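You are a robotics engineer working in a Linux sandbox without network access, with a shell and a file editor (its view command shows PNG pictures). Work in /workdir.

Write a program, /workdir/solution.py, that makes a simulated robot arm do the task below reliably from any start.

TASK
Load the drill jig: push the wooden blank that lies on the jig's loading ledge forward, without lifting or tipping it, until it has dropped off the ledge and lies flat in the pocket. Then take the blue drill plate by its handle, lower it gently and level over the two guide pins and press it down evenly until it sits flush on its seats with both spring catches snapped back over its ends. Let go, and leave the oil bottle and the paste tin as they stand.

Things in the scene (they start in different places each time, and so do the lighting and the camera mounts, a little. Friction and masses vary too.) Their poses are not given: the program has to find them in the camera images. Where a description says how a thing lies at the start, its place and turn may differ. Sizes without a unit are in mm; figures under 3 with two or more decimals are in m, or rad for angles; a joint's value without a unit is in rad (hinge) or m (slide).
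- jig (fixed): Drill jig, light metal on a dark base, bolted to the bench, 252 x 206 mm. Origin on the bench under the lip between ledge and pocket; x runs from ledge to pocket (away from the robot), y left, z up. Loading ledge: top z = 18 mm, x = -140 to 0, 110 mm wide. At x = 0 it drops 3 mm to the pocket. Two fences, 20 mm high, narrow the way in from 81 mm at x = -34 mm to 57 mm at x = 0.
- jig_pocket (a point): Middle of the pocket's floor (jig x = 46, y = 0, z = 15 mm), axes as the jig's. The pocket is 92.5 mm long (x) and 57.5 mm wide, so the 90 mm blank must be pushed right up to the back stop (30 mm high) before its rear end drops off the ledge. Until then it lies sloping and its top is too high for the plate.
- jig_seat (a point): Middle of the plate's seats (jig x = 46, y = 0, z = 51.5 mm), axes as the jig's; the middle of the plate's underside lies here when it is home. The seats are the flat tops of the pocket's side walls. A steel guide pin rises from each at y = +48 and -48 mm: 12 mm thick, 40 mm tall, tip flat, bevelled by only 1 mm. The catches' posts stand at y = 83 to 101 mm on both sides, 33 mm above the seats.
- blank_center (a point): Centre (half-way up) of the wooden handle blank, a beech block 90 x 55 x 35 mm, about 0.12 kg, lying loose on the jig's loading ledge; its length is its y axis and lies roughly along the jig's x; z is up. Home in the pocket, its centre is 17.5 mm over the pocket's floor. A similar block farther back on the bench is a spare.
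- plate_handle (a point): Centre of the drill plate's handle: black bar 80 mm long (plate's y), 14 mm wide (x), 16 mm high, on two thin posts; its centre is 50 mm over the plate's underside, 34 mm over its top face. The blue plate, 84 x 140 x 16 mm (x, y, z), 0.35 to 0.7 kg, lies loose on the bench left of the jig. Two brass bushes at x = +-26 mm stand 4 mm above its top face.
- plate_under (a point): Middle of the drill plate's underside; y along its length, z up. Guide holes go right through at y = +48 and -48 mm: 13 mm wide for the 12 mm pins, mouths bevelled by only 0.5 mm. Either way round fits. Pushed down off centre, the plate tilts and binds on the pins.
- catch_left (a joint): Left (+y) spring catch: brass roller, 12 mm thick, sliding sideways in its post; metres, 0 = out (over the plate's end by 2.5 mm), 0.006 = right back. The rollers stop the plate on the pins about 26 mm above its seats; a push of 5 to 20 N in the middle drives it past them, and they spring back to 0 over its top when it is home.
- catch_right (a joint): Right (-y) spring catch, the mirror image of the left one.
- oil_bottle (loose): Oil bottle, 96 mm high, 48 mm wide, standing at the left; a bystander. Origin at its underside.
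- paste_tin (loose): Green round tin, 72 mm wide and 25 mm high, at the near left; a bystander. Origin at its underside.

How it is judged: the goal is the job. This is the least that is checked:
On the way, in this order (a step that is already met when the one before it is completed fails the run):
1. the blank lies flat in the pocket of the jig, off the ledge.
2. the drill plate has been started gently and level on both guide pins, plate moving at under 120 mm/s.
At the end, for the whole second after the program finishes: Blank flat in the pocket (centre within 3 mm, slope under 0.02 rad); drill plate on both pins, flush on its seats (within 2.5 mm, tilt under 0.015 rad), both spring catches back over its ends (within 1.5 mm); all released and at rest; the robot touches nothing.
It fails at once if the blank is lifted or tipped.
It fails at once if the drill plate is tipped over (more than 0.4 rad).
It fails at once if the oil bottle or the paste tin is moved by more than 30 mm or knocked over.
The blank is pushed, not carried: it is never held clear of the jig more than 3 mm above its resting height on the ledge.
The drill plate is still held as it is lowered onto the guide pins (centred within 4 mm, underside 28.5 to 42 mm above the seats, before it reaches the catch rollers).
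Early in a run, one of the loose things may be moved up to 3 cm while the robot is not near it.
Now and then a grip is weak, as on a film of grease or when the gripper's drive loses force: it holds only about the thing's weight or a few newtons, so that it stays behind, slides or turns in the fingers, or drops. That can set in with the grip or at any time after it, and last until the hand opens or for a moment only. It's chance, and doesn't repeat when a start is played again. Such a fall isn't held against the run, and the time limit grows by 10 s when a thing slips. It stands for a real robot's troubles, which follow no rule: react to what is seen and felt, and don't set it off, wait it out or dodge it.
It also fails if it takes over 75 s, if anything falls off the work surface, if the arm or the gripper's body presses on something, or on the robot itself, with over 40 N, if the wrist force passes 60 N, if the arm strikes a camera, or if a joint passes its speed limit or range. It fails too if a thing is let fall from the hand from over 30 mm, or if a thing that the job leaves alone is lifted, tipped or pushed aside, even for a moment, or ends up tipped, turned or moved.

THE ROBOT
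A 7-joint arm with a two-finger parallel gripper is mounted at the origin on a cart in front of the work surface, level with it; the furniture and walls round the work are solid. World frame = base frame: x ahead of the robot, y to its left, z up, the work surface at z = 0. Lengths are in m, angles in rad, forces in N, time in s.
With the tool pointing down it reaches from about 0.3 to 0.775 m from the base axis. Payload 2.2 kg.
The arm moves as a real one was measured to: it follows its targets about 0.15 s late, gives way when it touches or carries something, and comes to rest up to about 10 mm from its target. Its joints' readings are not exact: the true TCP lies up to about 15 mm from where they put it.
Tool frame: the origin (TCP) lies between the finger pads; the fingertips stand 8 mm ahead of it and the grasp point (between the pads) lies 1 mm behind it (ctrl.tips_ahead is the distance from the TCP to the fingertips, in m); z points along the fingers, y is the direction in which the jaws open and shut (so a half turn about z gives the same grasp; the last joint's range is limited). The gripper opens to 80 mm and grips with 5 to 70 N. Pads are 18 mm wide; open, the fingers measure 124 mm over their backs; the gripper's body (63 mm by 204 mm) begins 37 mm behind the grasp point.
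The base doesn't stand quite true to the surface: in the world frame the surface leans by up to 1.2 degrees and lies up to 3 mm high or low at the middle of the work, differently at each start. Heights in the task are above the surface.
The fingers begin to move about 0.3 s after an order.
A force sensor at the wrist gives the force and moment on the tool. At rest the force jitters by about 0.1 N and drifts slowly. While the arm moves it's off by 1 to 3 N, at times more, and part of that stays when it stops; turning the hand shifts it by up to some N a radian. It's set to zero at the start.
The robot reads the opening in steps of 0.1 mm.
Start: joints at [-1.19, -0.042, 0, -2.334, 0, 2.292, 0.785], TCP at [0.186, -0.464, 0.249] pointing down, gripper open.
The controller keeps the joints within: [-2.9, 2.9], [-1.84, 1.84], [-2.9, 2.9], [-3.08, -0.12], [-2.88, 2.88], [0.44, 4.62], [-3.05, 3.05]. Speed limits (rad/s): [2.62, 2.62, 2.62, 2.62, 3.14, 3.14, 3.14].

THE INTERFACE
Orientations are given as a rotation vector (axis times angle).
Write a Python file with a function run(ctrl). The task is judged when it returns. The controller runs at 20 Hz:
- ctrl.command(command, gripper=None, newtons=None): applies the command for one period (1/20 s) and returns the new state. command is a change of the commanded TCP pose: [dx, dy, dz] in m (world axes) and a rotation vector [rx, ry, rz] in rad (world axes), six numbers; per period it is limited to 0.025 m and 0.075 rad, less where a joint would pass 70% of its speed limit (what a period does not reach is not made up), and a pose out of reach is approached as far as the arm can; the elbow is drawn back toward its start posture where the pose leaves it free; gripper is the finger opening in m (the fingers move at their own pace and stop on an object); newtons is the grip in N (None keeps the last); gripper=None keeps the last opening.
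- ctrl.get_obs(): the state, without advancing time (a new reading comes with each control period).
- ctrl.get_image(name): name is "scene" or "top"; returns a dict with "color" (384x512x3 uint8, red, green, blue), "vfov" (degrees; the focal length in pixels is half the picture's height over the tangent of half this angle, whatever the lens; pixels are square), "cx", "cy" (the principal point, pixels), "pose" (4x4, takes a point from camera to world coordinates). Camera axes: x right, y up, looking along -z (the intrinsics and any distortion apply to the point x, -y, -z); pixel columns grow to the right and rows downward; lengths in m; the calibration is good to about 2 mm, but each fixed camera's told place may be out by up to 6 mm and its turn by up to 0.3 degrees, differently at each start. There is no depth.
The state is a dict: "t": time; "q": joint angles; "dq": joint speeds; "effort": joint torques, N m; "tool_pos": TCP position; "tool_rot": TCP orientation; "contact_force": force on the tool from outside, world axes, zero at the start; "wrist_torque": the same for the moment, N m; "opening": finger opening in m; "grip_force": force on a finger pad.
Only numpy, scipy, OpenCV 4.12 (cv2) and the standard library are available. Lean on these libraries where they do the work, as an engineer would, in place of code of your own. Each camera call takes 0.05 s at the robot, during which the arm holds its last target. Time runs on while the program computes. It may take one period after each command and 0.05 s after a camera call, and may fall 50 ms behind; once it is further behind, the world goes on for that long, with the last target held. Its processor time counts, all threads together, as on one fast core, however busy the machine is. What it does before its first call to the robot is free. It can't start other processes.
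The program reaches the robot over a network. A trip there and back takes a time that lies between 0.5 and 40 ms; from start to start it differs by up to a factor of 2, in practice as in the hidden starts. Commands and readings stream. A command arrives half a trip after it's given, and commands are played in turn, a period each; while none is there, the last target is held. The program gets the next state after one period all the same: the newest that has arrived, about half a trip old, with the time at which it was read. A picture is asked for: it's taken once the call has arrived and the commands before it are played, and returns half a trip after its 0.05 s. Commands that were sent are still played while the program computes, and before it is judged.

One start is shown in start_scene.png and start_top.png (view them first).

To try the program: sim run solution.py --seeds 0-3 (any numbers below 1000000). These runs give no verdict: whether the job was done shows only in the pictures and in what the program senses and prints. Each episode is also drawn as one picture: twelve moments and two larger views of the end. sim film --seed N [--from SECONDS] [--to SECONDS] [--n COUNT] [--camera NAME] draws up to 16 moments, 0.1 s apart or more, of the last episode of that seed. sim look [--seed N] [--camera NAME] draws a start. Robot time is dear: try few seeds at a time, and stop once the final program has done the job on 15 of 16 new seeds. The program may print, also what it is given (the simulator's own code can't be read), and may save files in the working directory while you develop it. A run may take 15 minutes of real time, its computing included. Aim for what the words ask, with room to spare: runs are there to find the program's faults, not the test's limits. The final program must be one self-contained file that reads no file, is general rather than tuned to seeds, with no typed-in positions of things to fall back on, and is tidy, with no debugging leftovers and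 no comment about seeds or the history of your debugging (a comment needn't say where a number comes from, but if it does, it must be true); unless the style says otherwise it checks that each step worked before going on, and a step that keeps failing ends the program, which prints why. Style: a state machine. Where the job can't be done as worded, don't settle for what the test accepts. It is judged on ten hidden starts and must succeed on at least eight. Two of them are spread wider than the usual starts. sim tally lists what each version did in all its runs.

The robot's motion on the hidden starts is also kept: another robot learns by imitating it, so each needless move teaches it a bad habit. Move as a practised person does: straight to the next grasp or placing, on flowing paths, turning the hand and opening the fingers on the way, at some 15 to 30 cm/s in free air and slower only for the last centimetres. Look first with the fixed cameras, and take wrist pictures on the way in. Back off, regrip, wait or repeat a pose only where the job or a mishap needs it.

```bash
cd /workdir; ls -la; sim --help; nproc; python3 -V
```

View /workdir/start_scene.png

View /workdir/start_top.png

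```text
total 504
drwxr-xr-x  3 agent agent   4096 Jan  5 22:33 .
drwxr-xr-x 23 root  root    4096 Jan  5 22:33 ..
drwxr-xr-x  2 agent agent   4096 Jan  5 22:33 pics
-rw-r--r--  1 agent agent 235710 Jan  1  1970 start_scene.png
-rw-r--r--  1 agent agent 263411 Jan  1  1970 start_top.png
usage: sim [-h] {run,look,film,tally} ...

positional arguments:
  {run,look,film,tally}

options:
  -h, --help            show this help message and exit
4
Python 3.13.15
```

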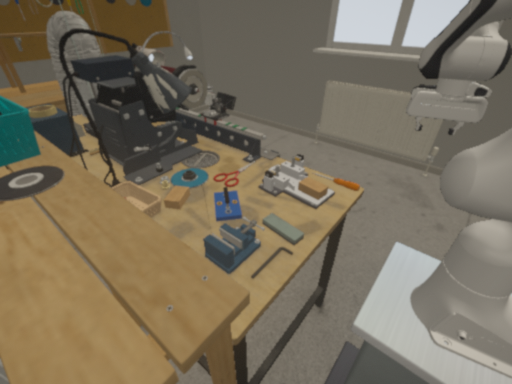

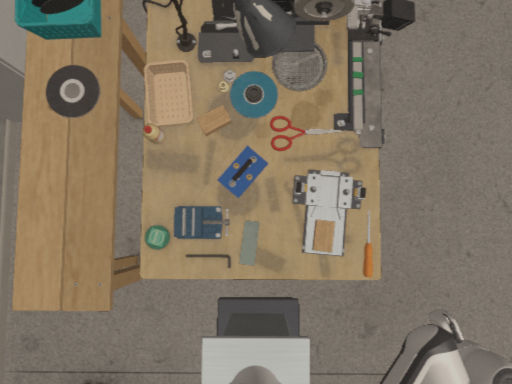

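```bash
cd /workdir; for c in run look film tally; do sim $c --help; done; ls pics; python3 -c "import matplotlib; print(matplotlib.__version__)"; pip list 2>/dev/null
python3 -c "
import cv2
a=cv2.imread('start_top.png')[130:280,200:390];b=cv2.imread('start_scene.png')[130:250,195:347]
cv2.imwrite('z.png',cv2.vconcat([cv2.resize(a,(1140,900),interpolation=cv2.INTER_CUBIC),cv2.resize(b,(1140,900),interpolation=cv2.INTER_CUBIC)]))"
```

View /workdir/z.png

```text
usage: sim run [-h] [--seeds SEEDS] [--film] program

positional arguments:
  program

options:
  -h, --help     show this help message and exit
  --seeds SEEDS
  --film
usage: sim look [-h] [--seed SEED] [--camera CAMERA]

options:
  -h, --help       show this help message and exit
  --seed SEED
  --camera CAMERA
usage: sim film [-h] [--seed SEED] [--from START] [--to STOP] [--n N]
                [--camera CAMERA]

options:
  -h, --help       show this help message and exit
  --seed SEED
  --from START
  --to STOP
  --n N
  --camera CAMERA
usage: sim tally [-h] [program]

positional arguments:
  program

options:
  -h, --help  show this help message and exit
Traceback (most recent call last):
  File "<string>", line 1, in <module>
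    import matplotlib; print(matplotlib.__version__)
    ^^^^^^^^^^^^^^^^^
ModuleNotFoundError: No module named 'matplotlib'
```

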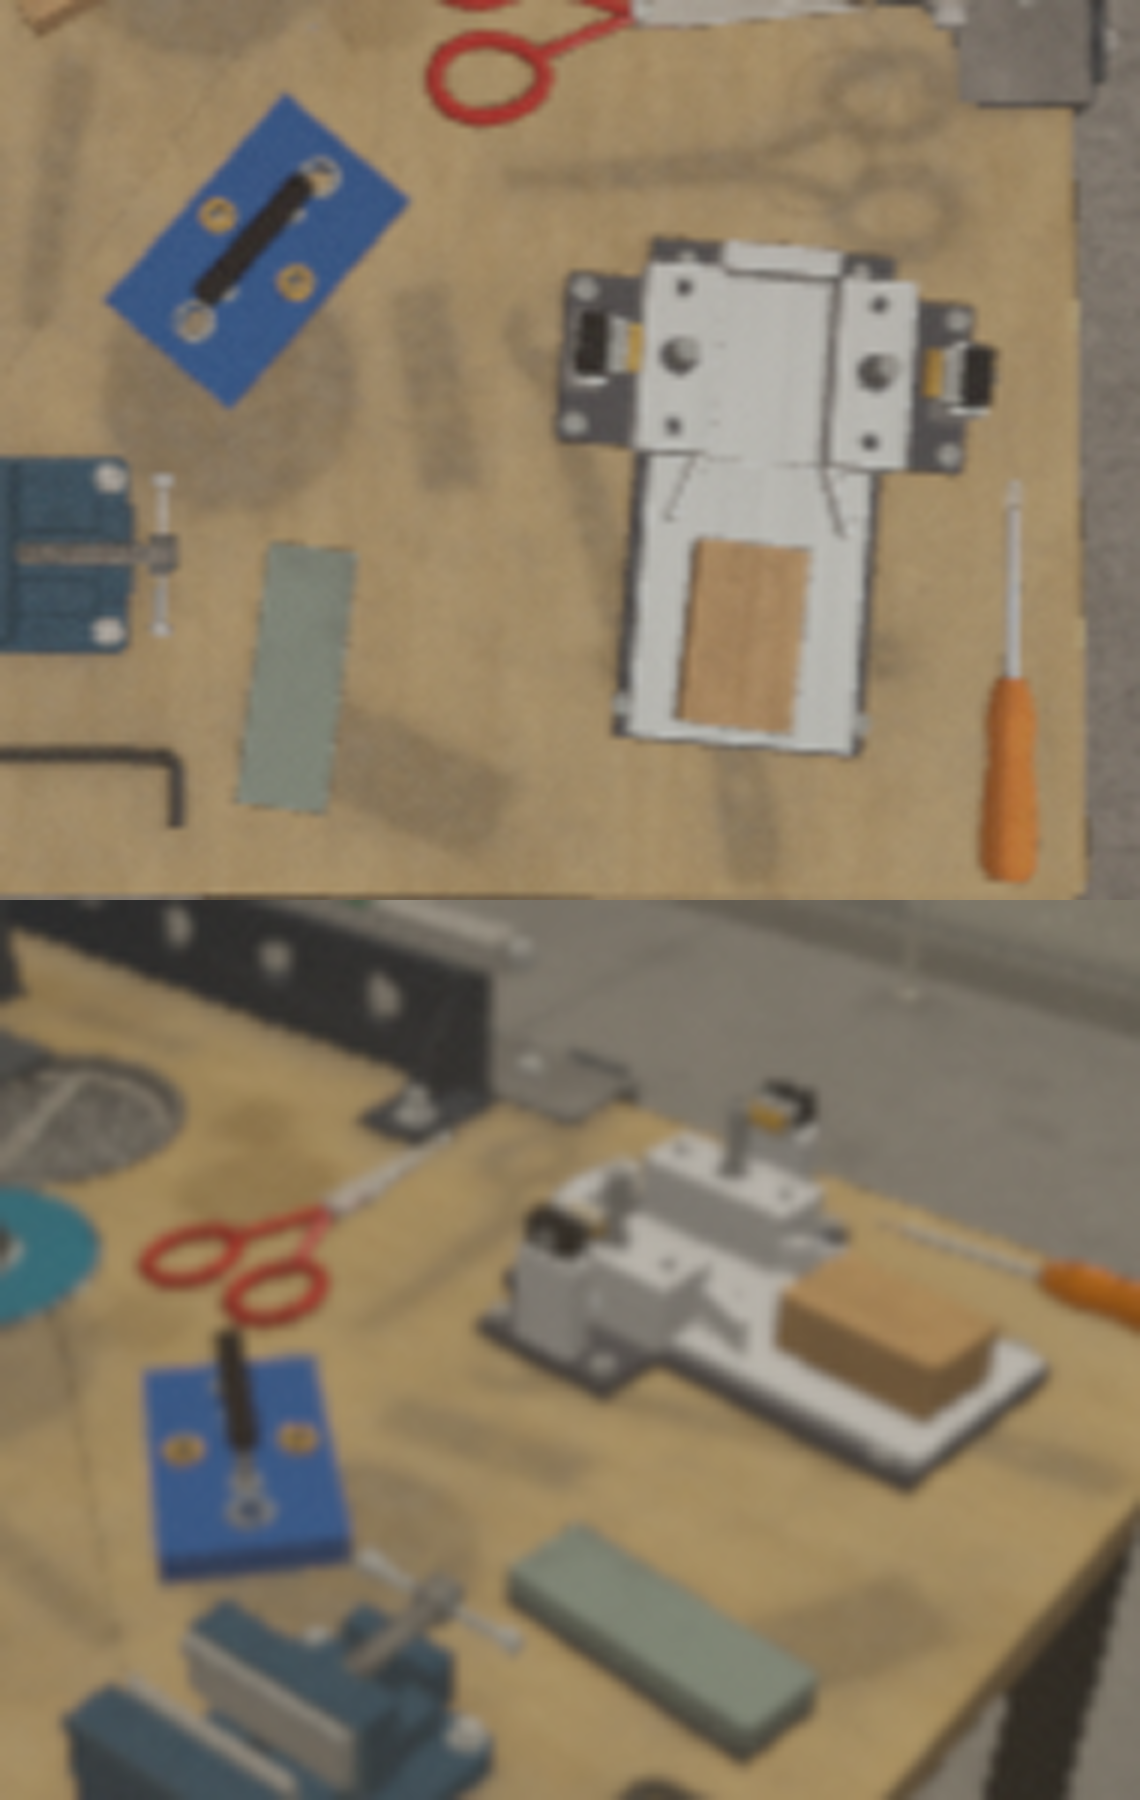

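```bash
cd /workdir; mkdir -p data; cat > cap.py <<'E'
import pickle,time,os,numpy as np
def run(ctrl):
    o=ctrl.get_obs()
    d={n:[ctrl.get_image(n) for _ in range(3)] for n in('top','scene')}
    d['obs']=o
    f='data/cap_%d.pkl'%int(abs(d['top'][0]['pose'][0,3])*1e7)
    pickle.dump(d,open(f,'wb'))
    np.set_printoptions(precision=4,suppress=True)
    print(f,o,ctrl.tips_ahead,[a for a in dir(ctrl) if a[0]!='_'])
    for n in('top','scene'): print({k:v for k,v in d[n][0].items() if k!='color'})
E
time sim run cap.py --seeds 0-7; ls data pics
```

```text
seed 0: ran (1.62 s)
  peaks (forces smoothed over 0.04 s; joint_speed as a share of its limit): {'wrist_N': 0.07, 'joint_speed': 0.0}
  printed:
    data/cap_4659242.pkl {'t': 0.0, 'q': array([-1.1901, -0.0423,  0.0002, -2.3363, -0.    ,  2.2923,  0.7854]), 'dq': array([-0.0013, -0.0004, -0.0009, -0.0002,  0.0005,  0.0022,  0.0006]), 'effort': array([ -0.1247, -26.7964,  -0.1505,  21.1785,   0.4704,   2.3952,
             0.0489]), 'tool_pos': array([ 0.1856, -0.4634,  0.2486]), 'tool_rot': array([-2.601 ,  1.7603,  0.0021]), 'contact_force': array([0., 0., 0.]), 'wrist_torque': array([-0.0027, -0.0017, -0.004 ]), 'grip_force': 0.0, 'opening': 0.08054599999999999} 0.008 ['MotionError', 'command', 'get_image', 'get_obs', 'tips_ahead']
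    {'vfov': 45.723187846371374, 'cx': 260.1182744271344, 'cy': 189.53650518344912, 'pose': array([[ 0.0027,  0.9961, -0.0883,  0.4659],
           [-1.    ,  0.0018, -0.0096,  0.0009],
           [-0.0094,  0.0883,  0.996 ,  1.3853],
           [ 0.    ,  0.    ,  0.    ,  1.    ]])}
    {'vfov': 73.37019985100851, 'cx': 254.35644020123138, 'cy': 192.6830817098385, 'pose': array([[-0.7967,  0.3341, -0.5037,  0.1297],
           [-0.6038, -0.4783,  0.6377,  0.5137],
           [-0.0279,  0.8122,  0.5828,  0.5582],
           [ 0.    ,  0.    ,  0.    ,  1.    ]])}
seed 1: ran (1.64 s)
  peaks (forces smoothed over 0.04 s; joint_speed as a share of its limit): {'wrist_N': 0.04, 'joint_speed': 0.0}
  printed:
    data/cap_4880527.pkl {'t': 0.0, 'q': array([-1.1901, -0.0423,  0.0001, -2.3363,  0.    ,  2.2924,  0.7854]), 'dq': array([-0.0011,  0.0001,  0.0015,  0.0013,  0.0009,  0.001 ,  0.0004]), 'effort': array([  0.4229, -26.9022,   0.414 ,  21.1318,   0.4701,   2.3884,
             0.0479]), 'tool_pos': array([ 0.1855, -0.4634,  0.2486]), 'tool_rot': array([-2.601 ,  1.7604,  0.0021]), 'contact_force': array([0., 0., 0.]), 'wrist_torque': array([ 0.004 , -0.009 ,  0.0027]), 'grip_force': 0.0, 'opening': 0.08054599999999999} 0.008 ['MotionError', 'command', 'get_image', 'get_obs', 'tips_ahead']
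    {'vfov': 45.723187846371374, 'cx': 260.1182744271344, 'cy': 189.53650518344912, 'pose': array([[-0.0192,  0.9987, -0.0476,  0.4881],
           [-0.9998, -0.0188,  0.0077,  0.0071],
           [ 0.0068,  0.0477,  0.9988,  1.3794],
           [ 0.    ,  0.    ,  0.    ,  1.    ]])}
    {'vfov': 73.37019985100851, 'cx': 254.35644020123138, 'cy': 192.6830817098385, 'pose': array([[-0.7629,  0.3845, -0.5197,  0.1549],
           [-0.6464, -0.4426,  0.6215,  0.5388],
           [ 0.0089,  0.8101,  0.5862,  0.5586],
           [ 0.    ,  0.    ,  0.    ,  1.    ]])}
seed 2: ran (1.62 s)
  peaks (forces smoothed over 0.04 s; joint_speed as a share of its limit): {'wrist_N': 0.07, 'joint_speed': 0.0}
  printed:
    data/cap_4465438.pkl {'t': 0.0, 'q': array([-1.1901, -0.0423,  0.0002, -2.3363, -0.    ,  2.2924,  0.7854]), 'dq': array([ 0.0009, -0.0001,  0.0009, -0.0016,  0.0004, -0.0001,  0.0005]), 'effort': array([ -0.2554, -26.7698,  -0.2948,  21.1893,   0.4752,   2.398 ,
             0.0384]), 'tool_pos': array([ 0.1856, -0.4634,  0.2486]), 'tool_rot': array([-2.6011,  1.7603,  0.0021]), 'contact_force': array([0., 0., 0.]), 'wrist_torque': array([ 0.001 ,  0.0052, -0.0028]), 'grip_force': 0.0, 'opening': 0.08054599999999999} 0.008 ['MotionError', 'command', 'get_image', 'get_obs', 'tips_ahead']
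    {'vfov': 45.723187846371374, 'cx': 260.1182744271344, 'cy': 189.53650518344912, 'pose': array([[-0.0293,  0.9956, -0.0892,  0.4465],
           [-0.9994, -0.0309, -0.0166, -0.0214],
           [-0.0193,  0.0887,  0.9959,  1.4057],
           [ 0.    ,  0.    ,  0.    ,  1.    ]])}
    {'vfov': 73.37019985100851, 'cx': 254.35644020123138, 'cy': 192.6830817098385, 'pose': array([[-0.7731,  0.3674, -0.517 ,  0.1229],
           [-0.6342, -0.4606,  0.621 ,  0.5118],
           [-0.01  ,  0.808 ,  0.5891,  0.5632],
           [ 0.    ,  0.    ,  0.    ,  1.    ]])}
seed 3: ran (1.63 s)
  peaks (forces smoothed over 0.04 s; joint_speed as a share of its limit): {'wrist_N': 0.06, 'joint_speed': 0.0}
  printed:
    data/cap_4389580.pkl {'t': 0.0, 'q': array([-1.1901, -0.0423,  0.0002, -2.3363,  0.    ,  2.2924,  0.7854]), 'dq': array([ 0.0002,  0.0006,  0.0001, -0.0006,  0.0005, -0.0013, -0.0004]), 'effort': array([ -0.57  , -27.0644,  -0.6258,  21.0296,   0.4735,   2.3801,
             0.0527]), 'tool_pos': array([ 0.1856, -0.4634,  0.2486]), 'tool_rot': array([-2.6011,  1.7602,  0.0021]), 'contact_force': array([0., 0., 0.]), 'wrist_torque': array([-0.0026, -0.0037, -0.0056]), 'grip_force': 0.0, 'opening': 0.08054599999999999} 0.008 ['MotionError', 'command', 'get_image', 'get_obs', 'tips_ahead']
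    {'vfov': 45.723187846371374, 'cx': 260.1182744271344, 'cy': 189.53650518344912, 'pose': array([[-0.0124,  0.9957, -0.0916,  0.439 ],
           [-0.9999, -0.0132, -0.0082, -0.0104],
           [-0.0094,  0.0915,  0.9958,  1.397 ],
           [ 0.    ,  0.    ,  0.    ,  1.    ]])}
    {'vfov': 73.37019985100851, 'cx': 254.35644020123138, 'cy': 192.6830817098385, 'pose': array([[-0.7601,  0.3723, -0.5325,  0.1233],
           [-0.6498, -0.4348,  0.6235,  0.528 ],
           [ 0.0005,  0.82  ,  0.5724,  0.5544],
           [ 0.    ,  0.    ,  0.    ,  1.    ]])}
seed 4: ran (1.63 s)
  peaks (forces smoothed over 0.04 s; joint_speed as a share of its limit): {'wrist_N': 0.05, 'joint_speed': 0.0}
  printed:
    data/cap_4832732.pkl {'t': 0.0, 'q': array([-1.1901, -0.0423,  0.0001, -2.3363,  0.    ,  2.2924,  0.7854]), 'dq': array([-0.0004, -0.0007, -0.0006, -0.0003,  0.0006,  0.0005, -0.0003]), 'effort': array([  0.3329, -27.0109,   0.306 ,  21.0788,   0.4587,   2.3915,
             0.0349]), 'tool_pos': array([ 0.1855, -0.4634,  0.2486]), 'tool_rot': array([-2.601 ,  1.7604,  0.002 ]), 'contact_force': array([0., 0., 0.]), 'wrist_torque': array([ 0.0104, -0.0075,  0.0112]), 'grip_force': 0.0, 'opening': 0.08054599999999999} 0.008 ['MotionError', 'command', 'get_image', 'get_obs', 'tips_ahead']
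    {'vfov': 45.723187846371374, 'cx': 260.1182744271344, 'cy': 189.53650518344912, 'pose': array([[-0.0323,  0.9963, -0.0802,  0.4833],
           [-0.9994, -0.0315,  0.0111,  0.0097],
           [ 0.0086,  0.0805,  0.9967,  1.3786],
           [ 0.    ,  0.    ,  0.    ,  1.    ]])}
    {'vfov': 73.37019985100851, 'cx': 254.35644020123138, 'cy': 192.6830817098385, 'pose': array([[-0.7767,  0.3848, -0.4987,  0.1472],
           [-0.6296, -0.45  ,  0.6333,  0.5447],
           [ 0.0193,  0.8058,  0.5918,  0.5798],
           [ 0.    ,  0.    ,  0.    ,  1.    ]])}
seed 5: ran (1.63 s)
  peaks (forces smoothed over 0.04 s; joint_speed as a share of its limit): {'wrist_N': 0.06, 'joint_speed': 0.0}
  printed:
    data/cap_4410184.pkl {'t': 0.0, 'q': array([-1.1901, -0.0423,  0.0002, -2.3363,  0.    ,  2.2924,  0.7854]), 'dq': array([-0.0006, -0.0007,  0.0006,  0.0003,  0.0008, -0.0026, -0.0007]), 'effort': array([ -0.1864, -26.6789,  -0.2203,  21.2238,   0.4697,   2.4034,
             0.053 ]), 'tool_pos': array([ 0.1856, -0.4634,  0.2486]), 'tool_rot': array([-2.601 ,  1.7603,  0.0021]), 'contact_force': array([0., 0., 0.]), 'wrist_torque': array([-0.0009,  0.0024,  0.0038]), 'grip_force': 0.0, 'opening': 0.08054599999999999} 0.008 ['MotionError', 'command', 'get_image', 'get_obs', 'tips_ahead']
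    {'vfov': 45.723187846371374, 'cx': 260.1182744271344, 'cy': 189.53650518344912, 'pose': array([[-0.0203,  0.995 , -0.0978,  0.441 ],
           [-0.9997, -0.0216, -0.0131, -0.0198],
           [-0.0151,  0.0975,  0.9951,  1.405 ],
           [ 0.    ,  0.    ,  0.    ,  1.    ]])}
    {'vfov': 73.37019985100851, 'cx': 254.35644020123138, 'cy': 192.6830817098385, 'pose': array([[-0.764 ,  0.3465, -0.5442,  0.1347],
           [-0.6449, -0.4357,  0.6279,  0.5383],
           [-0.0195,  0.8307,  0.5563,  0.5608],
           [ 0.    ,  0.    ,  0.    ,  1.    ]])}
seed 6: ran (1.63 s)
  peaks (forces smoothed over 0.04 s; joint_speed as a share of its limit): {'wrist_N': 0.08, 'joint_speed': 0.0}
  printed:
    data/cap_4684149.pkl {'t': 0.0, 'q': array([-1.1901, -0.0423,  0.0001, -2.3363, -0.    ,  2.2924,  0.7854]), 'dq': array([ 0.0001, -0.0008, -0.0003,  0.0001,  0.0001, -0.0009,  0.0003]), 'effort': array([  0.3253, -26.8285,   0.2996,  21.1588,   0.4557,   2.3966,
             0.0408]), 'tool_pos': array([ 0.1855, -0.4635,  0.2486]), 'tool_rot': array([-2.601 ,  1.7604,  0.002 ]), 'contact_force': array([0., 0., 0.]), 'wrist_torque': array([0.0046, 0.0017, 0.0021]), 'grip_force': 0.0, 'opening': 0.08054599999999999} 0.008 ['MotionError', 'command', 'get_image', 'get_obs', 'tips_ahead']
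    {'vfov': 45.723187846371374, 'cx': 260.1182744271344, 'cy': 189.53650518344912, 'pose': array([[ 0.0247,  0.9973, -0.0688,  0.4684],
           [-0.9997,  0.0242, -0.008 , -0.0184],
           [-0.0063,  0.0689,  0.9976,  1.4071],
           [ 0.    ,  0.    ,  0.    ,  1.    ]])}
    {'vfov': 73.37019985100851, 'cx': 254.35644020123138, 'cy': 192.6830817098385, 'pose': array([[-0.786 ,  0.3538, -0.507 ,  0.1554],
           [-0.6181, -0.4646,  0.6341,  0.5463],
           [-0.0112,  0.8118,  0.5839,  0.586 ],
           [ 0.    ,  0.    ,  0.    ,  1.    ]])}
seed 7: ran (1.63 s)
  peaks (forces smoothed over 0.04 s; joint_speed as a share of its limit): {'wrist_N': 0.05, 'joint_speed': 0.0}
  printed:
    data/cap_4530667.pkl {'t': 0.0, 'q': array([-1.1901, -0.0423,  0.0002, -2.3363,  0.    ,  2.2924,  0.7854]), 'dq': array([ 0.0001,  0.0004,  0.001 , -0.0009,  0.0005,  0.0008, -0.0007]), 'effort': array([ -0.411 , -26.7746,  -0.4824,  21.1989,   0.4719,   2.3868,
             0.0505]), 'tool_pos': array([ 0.1856, -0.4634,  0.2486]), 'tool_rot': array([-2.601 ,  1.7603,  0.0021]), 'contact_force': array([0., 0., 0.]), 'wrist_torque': array([-0.0056,  0.0037,  0.0101]), 'grip_force': 0.0, 'opening': 0.08054599999999999} 0.008 ['MotionError', 'command', 'get_image', 'get_obs', 'tips_ahead']
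    {'vfov': 45.723187846371374, 'cx': 260.1182744271344, 'cy': 189.53650518344912, 'pose': array([[-0.0148,  0.9968, -0.0783,  0.4531],
           [-0.9998, -0.0138,  0.013 , -0.0065],
           [ 0.0119,  0.0785,  0.9968,  1.374 ],
           [ 0.    ,  0.    ,  0.    ,  1.    ]])}
    {'vfov': 73.37019985100851, 'cx': 254.35644020123138, 'cy': 192.6830817098385, 'pose': array([[-0.7658,  0.3323, -0.5506,  0.1111],
           [-0.6425, -0.4326,  0.6325,  0.5175],
           [-0.028 ,  0.8381,  0.5448,  0.5536],
           [ 0.    ,  0.    ,  0.    ,  1.    ]])}
8 run
data:
cap_4389580.pkl
cap_4410184.pkl
cap_4465438.pkl
cap_4530667.pkl
cap_4659242.pkl
cap_4684149.pkl
cap_4832732.pkl
cap_4880527.pkl

pics:

real	0m9.471s
user	0m0.020s
sys	0m0.008s
```

```bash
cd /workdir; i=0; for k in 4659242 4880527 4465438 4389580 4832732 4410184 4684149 4530667; do mv data/cap_$k.pkl data/s$i.pkl; i=$((i+1)); done
python3 -c "
import cv2,pickle,numpy as np
T=[];S=[]
for i in range(8):
    d=pickle.load(open(f'data/s{i}.pkl','rb'))
    T.append(cv2.resize(d['top'][0]['color'][60:310,130:400,::-1],None,fx=1.8,fy=1.8,interpolation=cv2.INTER_CUBIC))
    S.append(cv2.resize(d['scene'][0]['color'][100:300,120:390,::-1],None,fx=1.8,fy=1.8,interpolation=cv2.INTER_CUBIC))
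    print(np.std(d['top'][0]['color'].astype(float)-d['top'][1]['color']))
cv2.imwrite('z.png',cv2.vconcat([cv2.hconcat(T[:4]),cv2.hconcat(T[4:]),cv2.hconcat(S[:4]),cv2.hconcat(S[4:])]))"
```

View /workdir/z.png

```text
1.419743682670391
1.426026126665028
1.4405210411338274
1.443754300402775
1.5092463095967996
1.5070717092006642
1.465675818208881
1.4366020430020243
```

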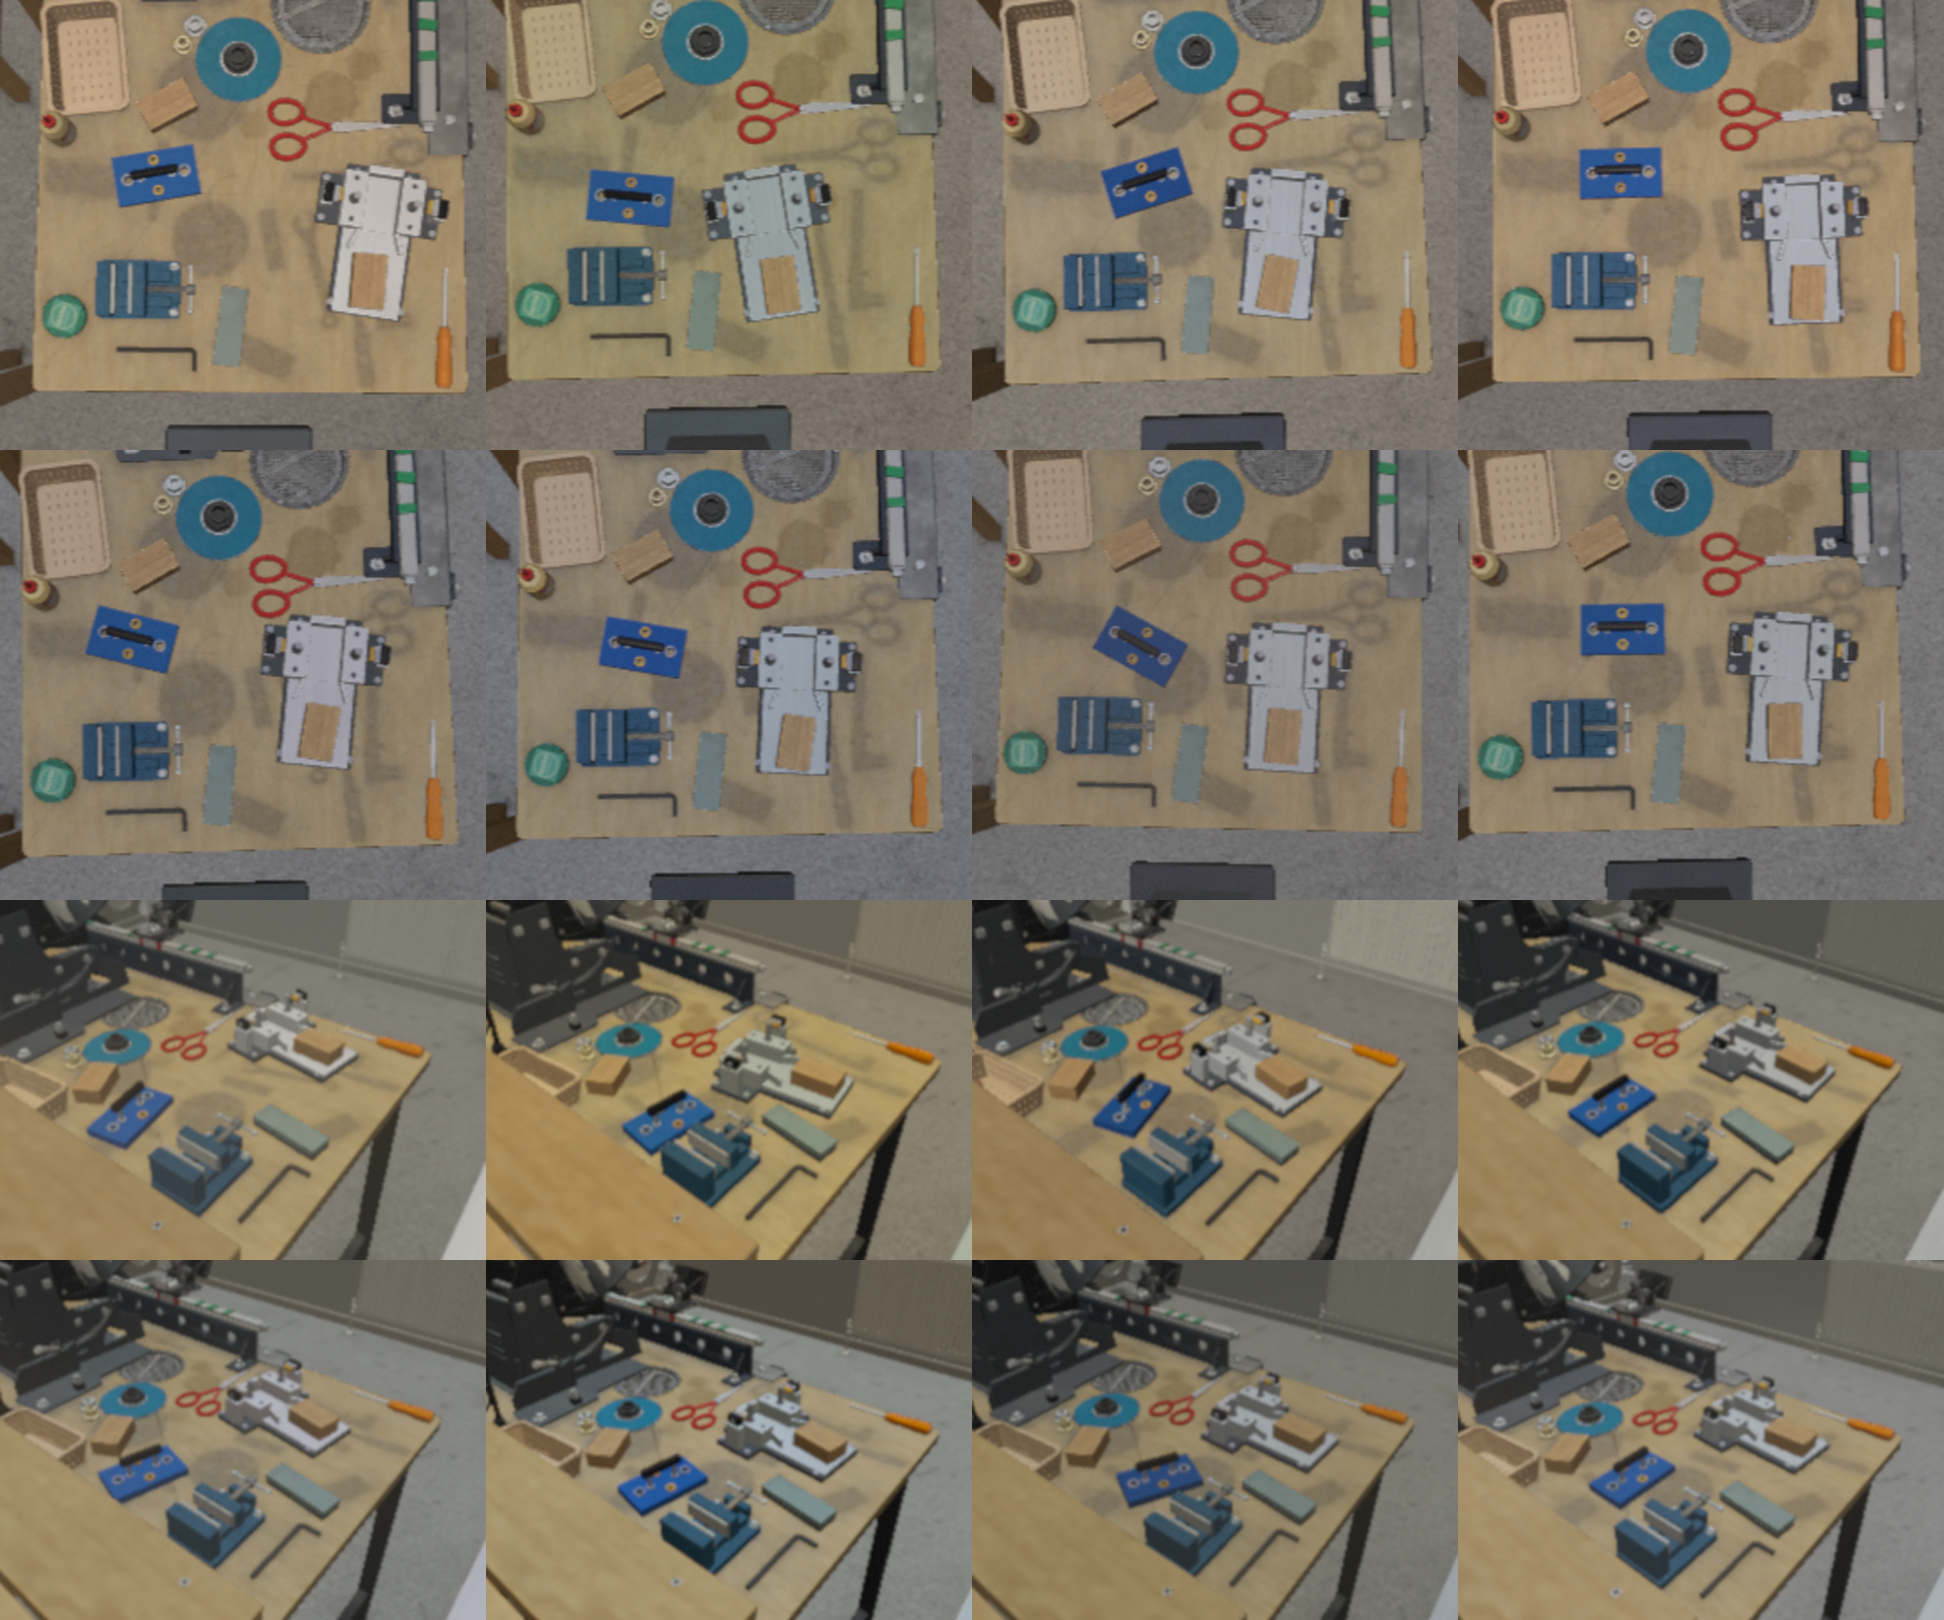

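```bash
cd /workdir; sim look --seed 1; sim look --seed 1 --camera foo; python3 -c "
import cv2,glob
for f in glob.glob('pics/*'): print(f,cv2.imread(f).shape)"
cat > rect.py <<'E'
import cv2,pickle,numpy as np
def proj(im,P):
    T=im['pose'];c=(P-T[:3,3])@T[:3,:3];f=192/np.tan(np.radians(im['vfov'])/2)
    return np.stack([im['cx']+f*c[...,0]/-c[...,2],im['cy']-f*c[...,1]/-c[...,2]],-1)
def rect(im,img,x0,y0,a,z,h=.16,res=.0004):
    g=np.arange(h,-h,-res);X,Y=np.meshgrid(g,g,indexing='ij')
    P=np.stack([x0+X*np.cos(a)-Y*np.sin(a),y0+X*np.sin(a)+Y*np.cos(a),X*0+z],-1)
    return cv2.remap(img,proj(im,P).astype('f4'),None,cv2.INTER_CUBIC)
if __name__=='__main__':
  out=[]
  for i in range(8):
    d=pickle.load(open(f'data/s{i}.pkl','rb'));im=d['top'][0];img=np.mean([k['color'] for k in d['top']],0).astype('f4')
    best=(0,)
    g=np.arange(.16,-.16,-.002);X,Y=np.meshgrid(g,g,indexing='ij');Y=abs(Y)
    T=np.zeros_like(X);T[((X>-.144)&(X<.108)&(Y<.06))|((X>0.004)&(X<.088)&(Y<.103))]=-1;T[((X>-.14)&(X<.0)&(Y<.055))|((X>-.001)&(X<.092)&(Y<.068))]=1
    for a in np.radians(np.arange(-15,15,.5)):
        r=rect(im,img,.5,-.15,a,.03,.3,.002).mean(2)
        _,s,_,l=cv2.minMaxLoc(cv2.matchTemplate(r,T.astype('f4'),cv2.TM_CCOEFF_NORMED))
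        u,v=.14-l[1]*.002,.14-l[0]*.002
        if s>best[0]:best=(s,.5+u*np.cos(a)-v*np.sin(a),-.15+u*np.sin(a)+v*np.cos(a),a)
    print(i,np.round(best,3))
    if i in(1,2):
        r=np.clip(rect(im,img,*best[1:],[0,.0515,.01][i],res=1/3000)*1.3,0,255).astype('u1')
        for k in range(-150,151,10):
            p=480-k*3
            cv2.line(r,(p,0),(p,8),(255,0,0));cv2.line(r,(0,p),(8,p),(255,0,0))
            if k%20==0: cv2.putText(r,str(k),(p-12,22),0,.4,(0,0,0));cv2.putText(r,str(k),(10,p+4),0,.4,(0,0,0))
            for m in range(-150,151,10): r[p,480-m*3]=(255,0,0)
        out.append(r)
  sc=[]
  for i in (1,2):
    d=pickle.load(open(f'data/s{i}.pkl','rb'));img=np.mean([k['color'] for k in d['scene']],0).astype('f4')
    img=img+1.2*(img-cv2.GaussianBlur(img,(0,0),1))
    x=[0,238,228][i]
    sc.append(np.clip(cv2.resize(img[155:225,x:x+96],None,fx=10,fy=10,interpolation=cv2.INTER_CUBIC)*1.3,0,255).astype('u1'))
  cv2.imwrite('z.png',cv2.vconcat([cv2.hconcat([o[:960,:960] for o in out]),cv2.hconcat(sc)])[...,::-1])
E
python3 rect.py
```

View /workdir/z.png

```text
picture: /workdir/pics/look_1.png
pics/look_1.png (384, 512, 3)
0 [ 0.655  0.588 -0.221 -0.183]
1 [ 0.658  0.553 -0.086  0.113]
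2 [ 0.678  0.566 -0.127 -0.14 ]
3 [ 0.637  0.554 -0.184  0.   ]
4 [ 0.679  0.591 -0.149 -0.148]
5 [ 0.671  0.562 -0.129 -0.087]
6 [ 0.694  0.561 -0.141 -0.052]
7 [ 0.63   0.565 -0.183 -0.105]
refused: cameras: scene, top
```

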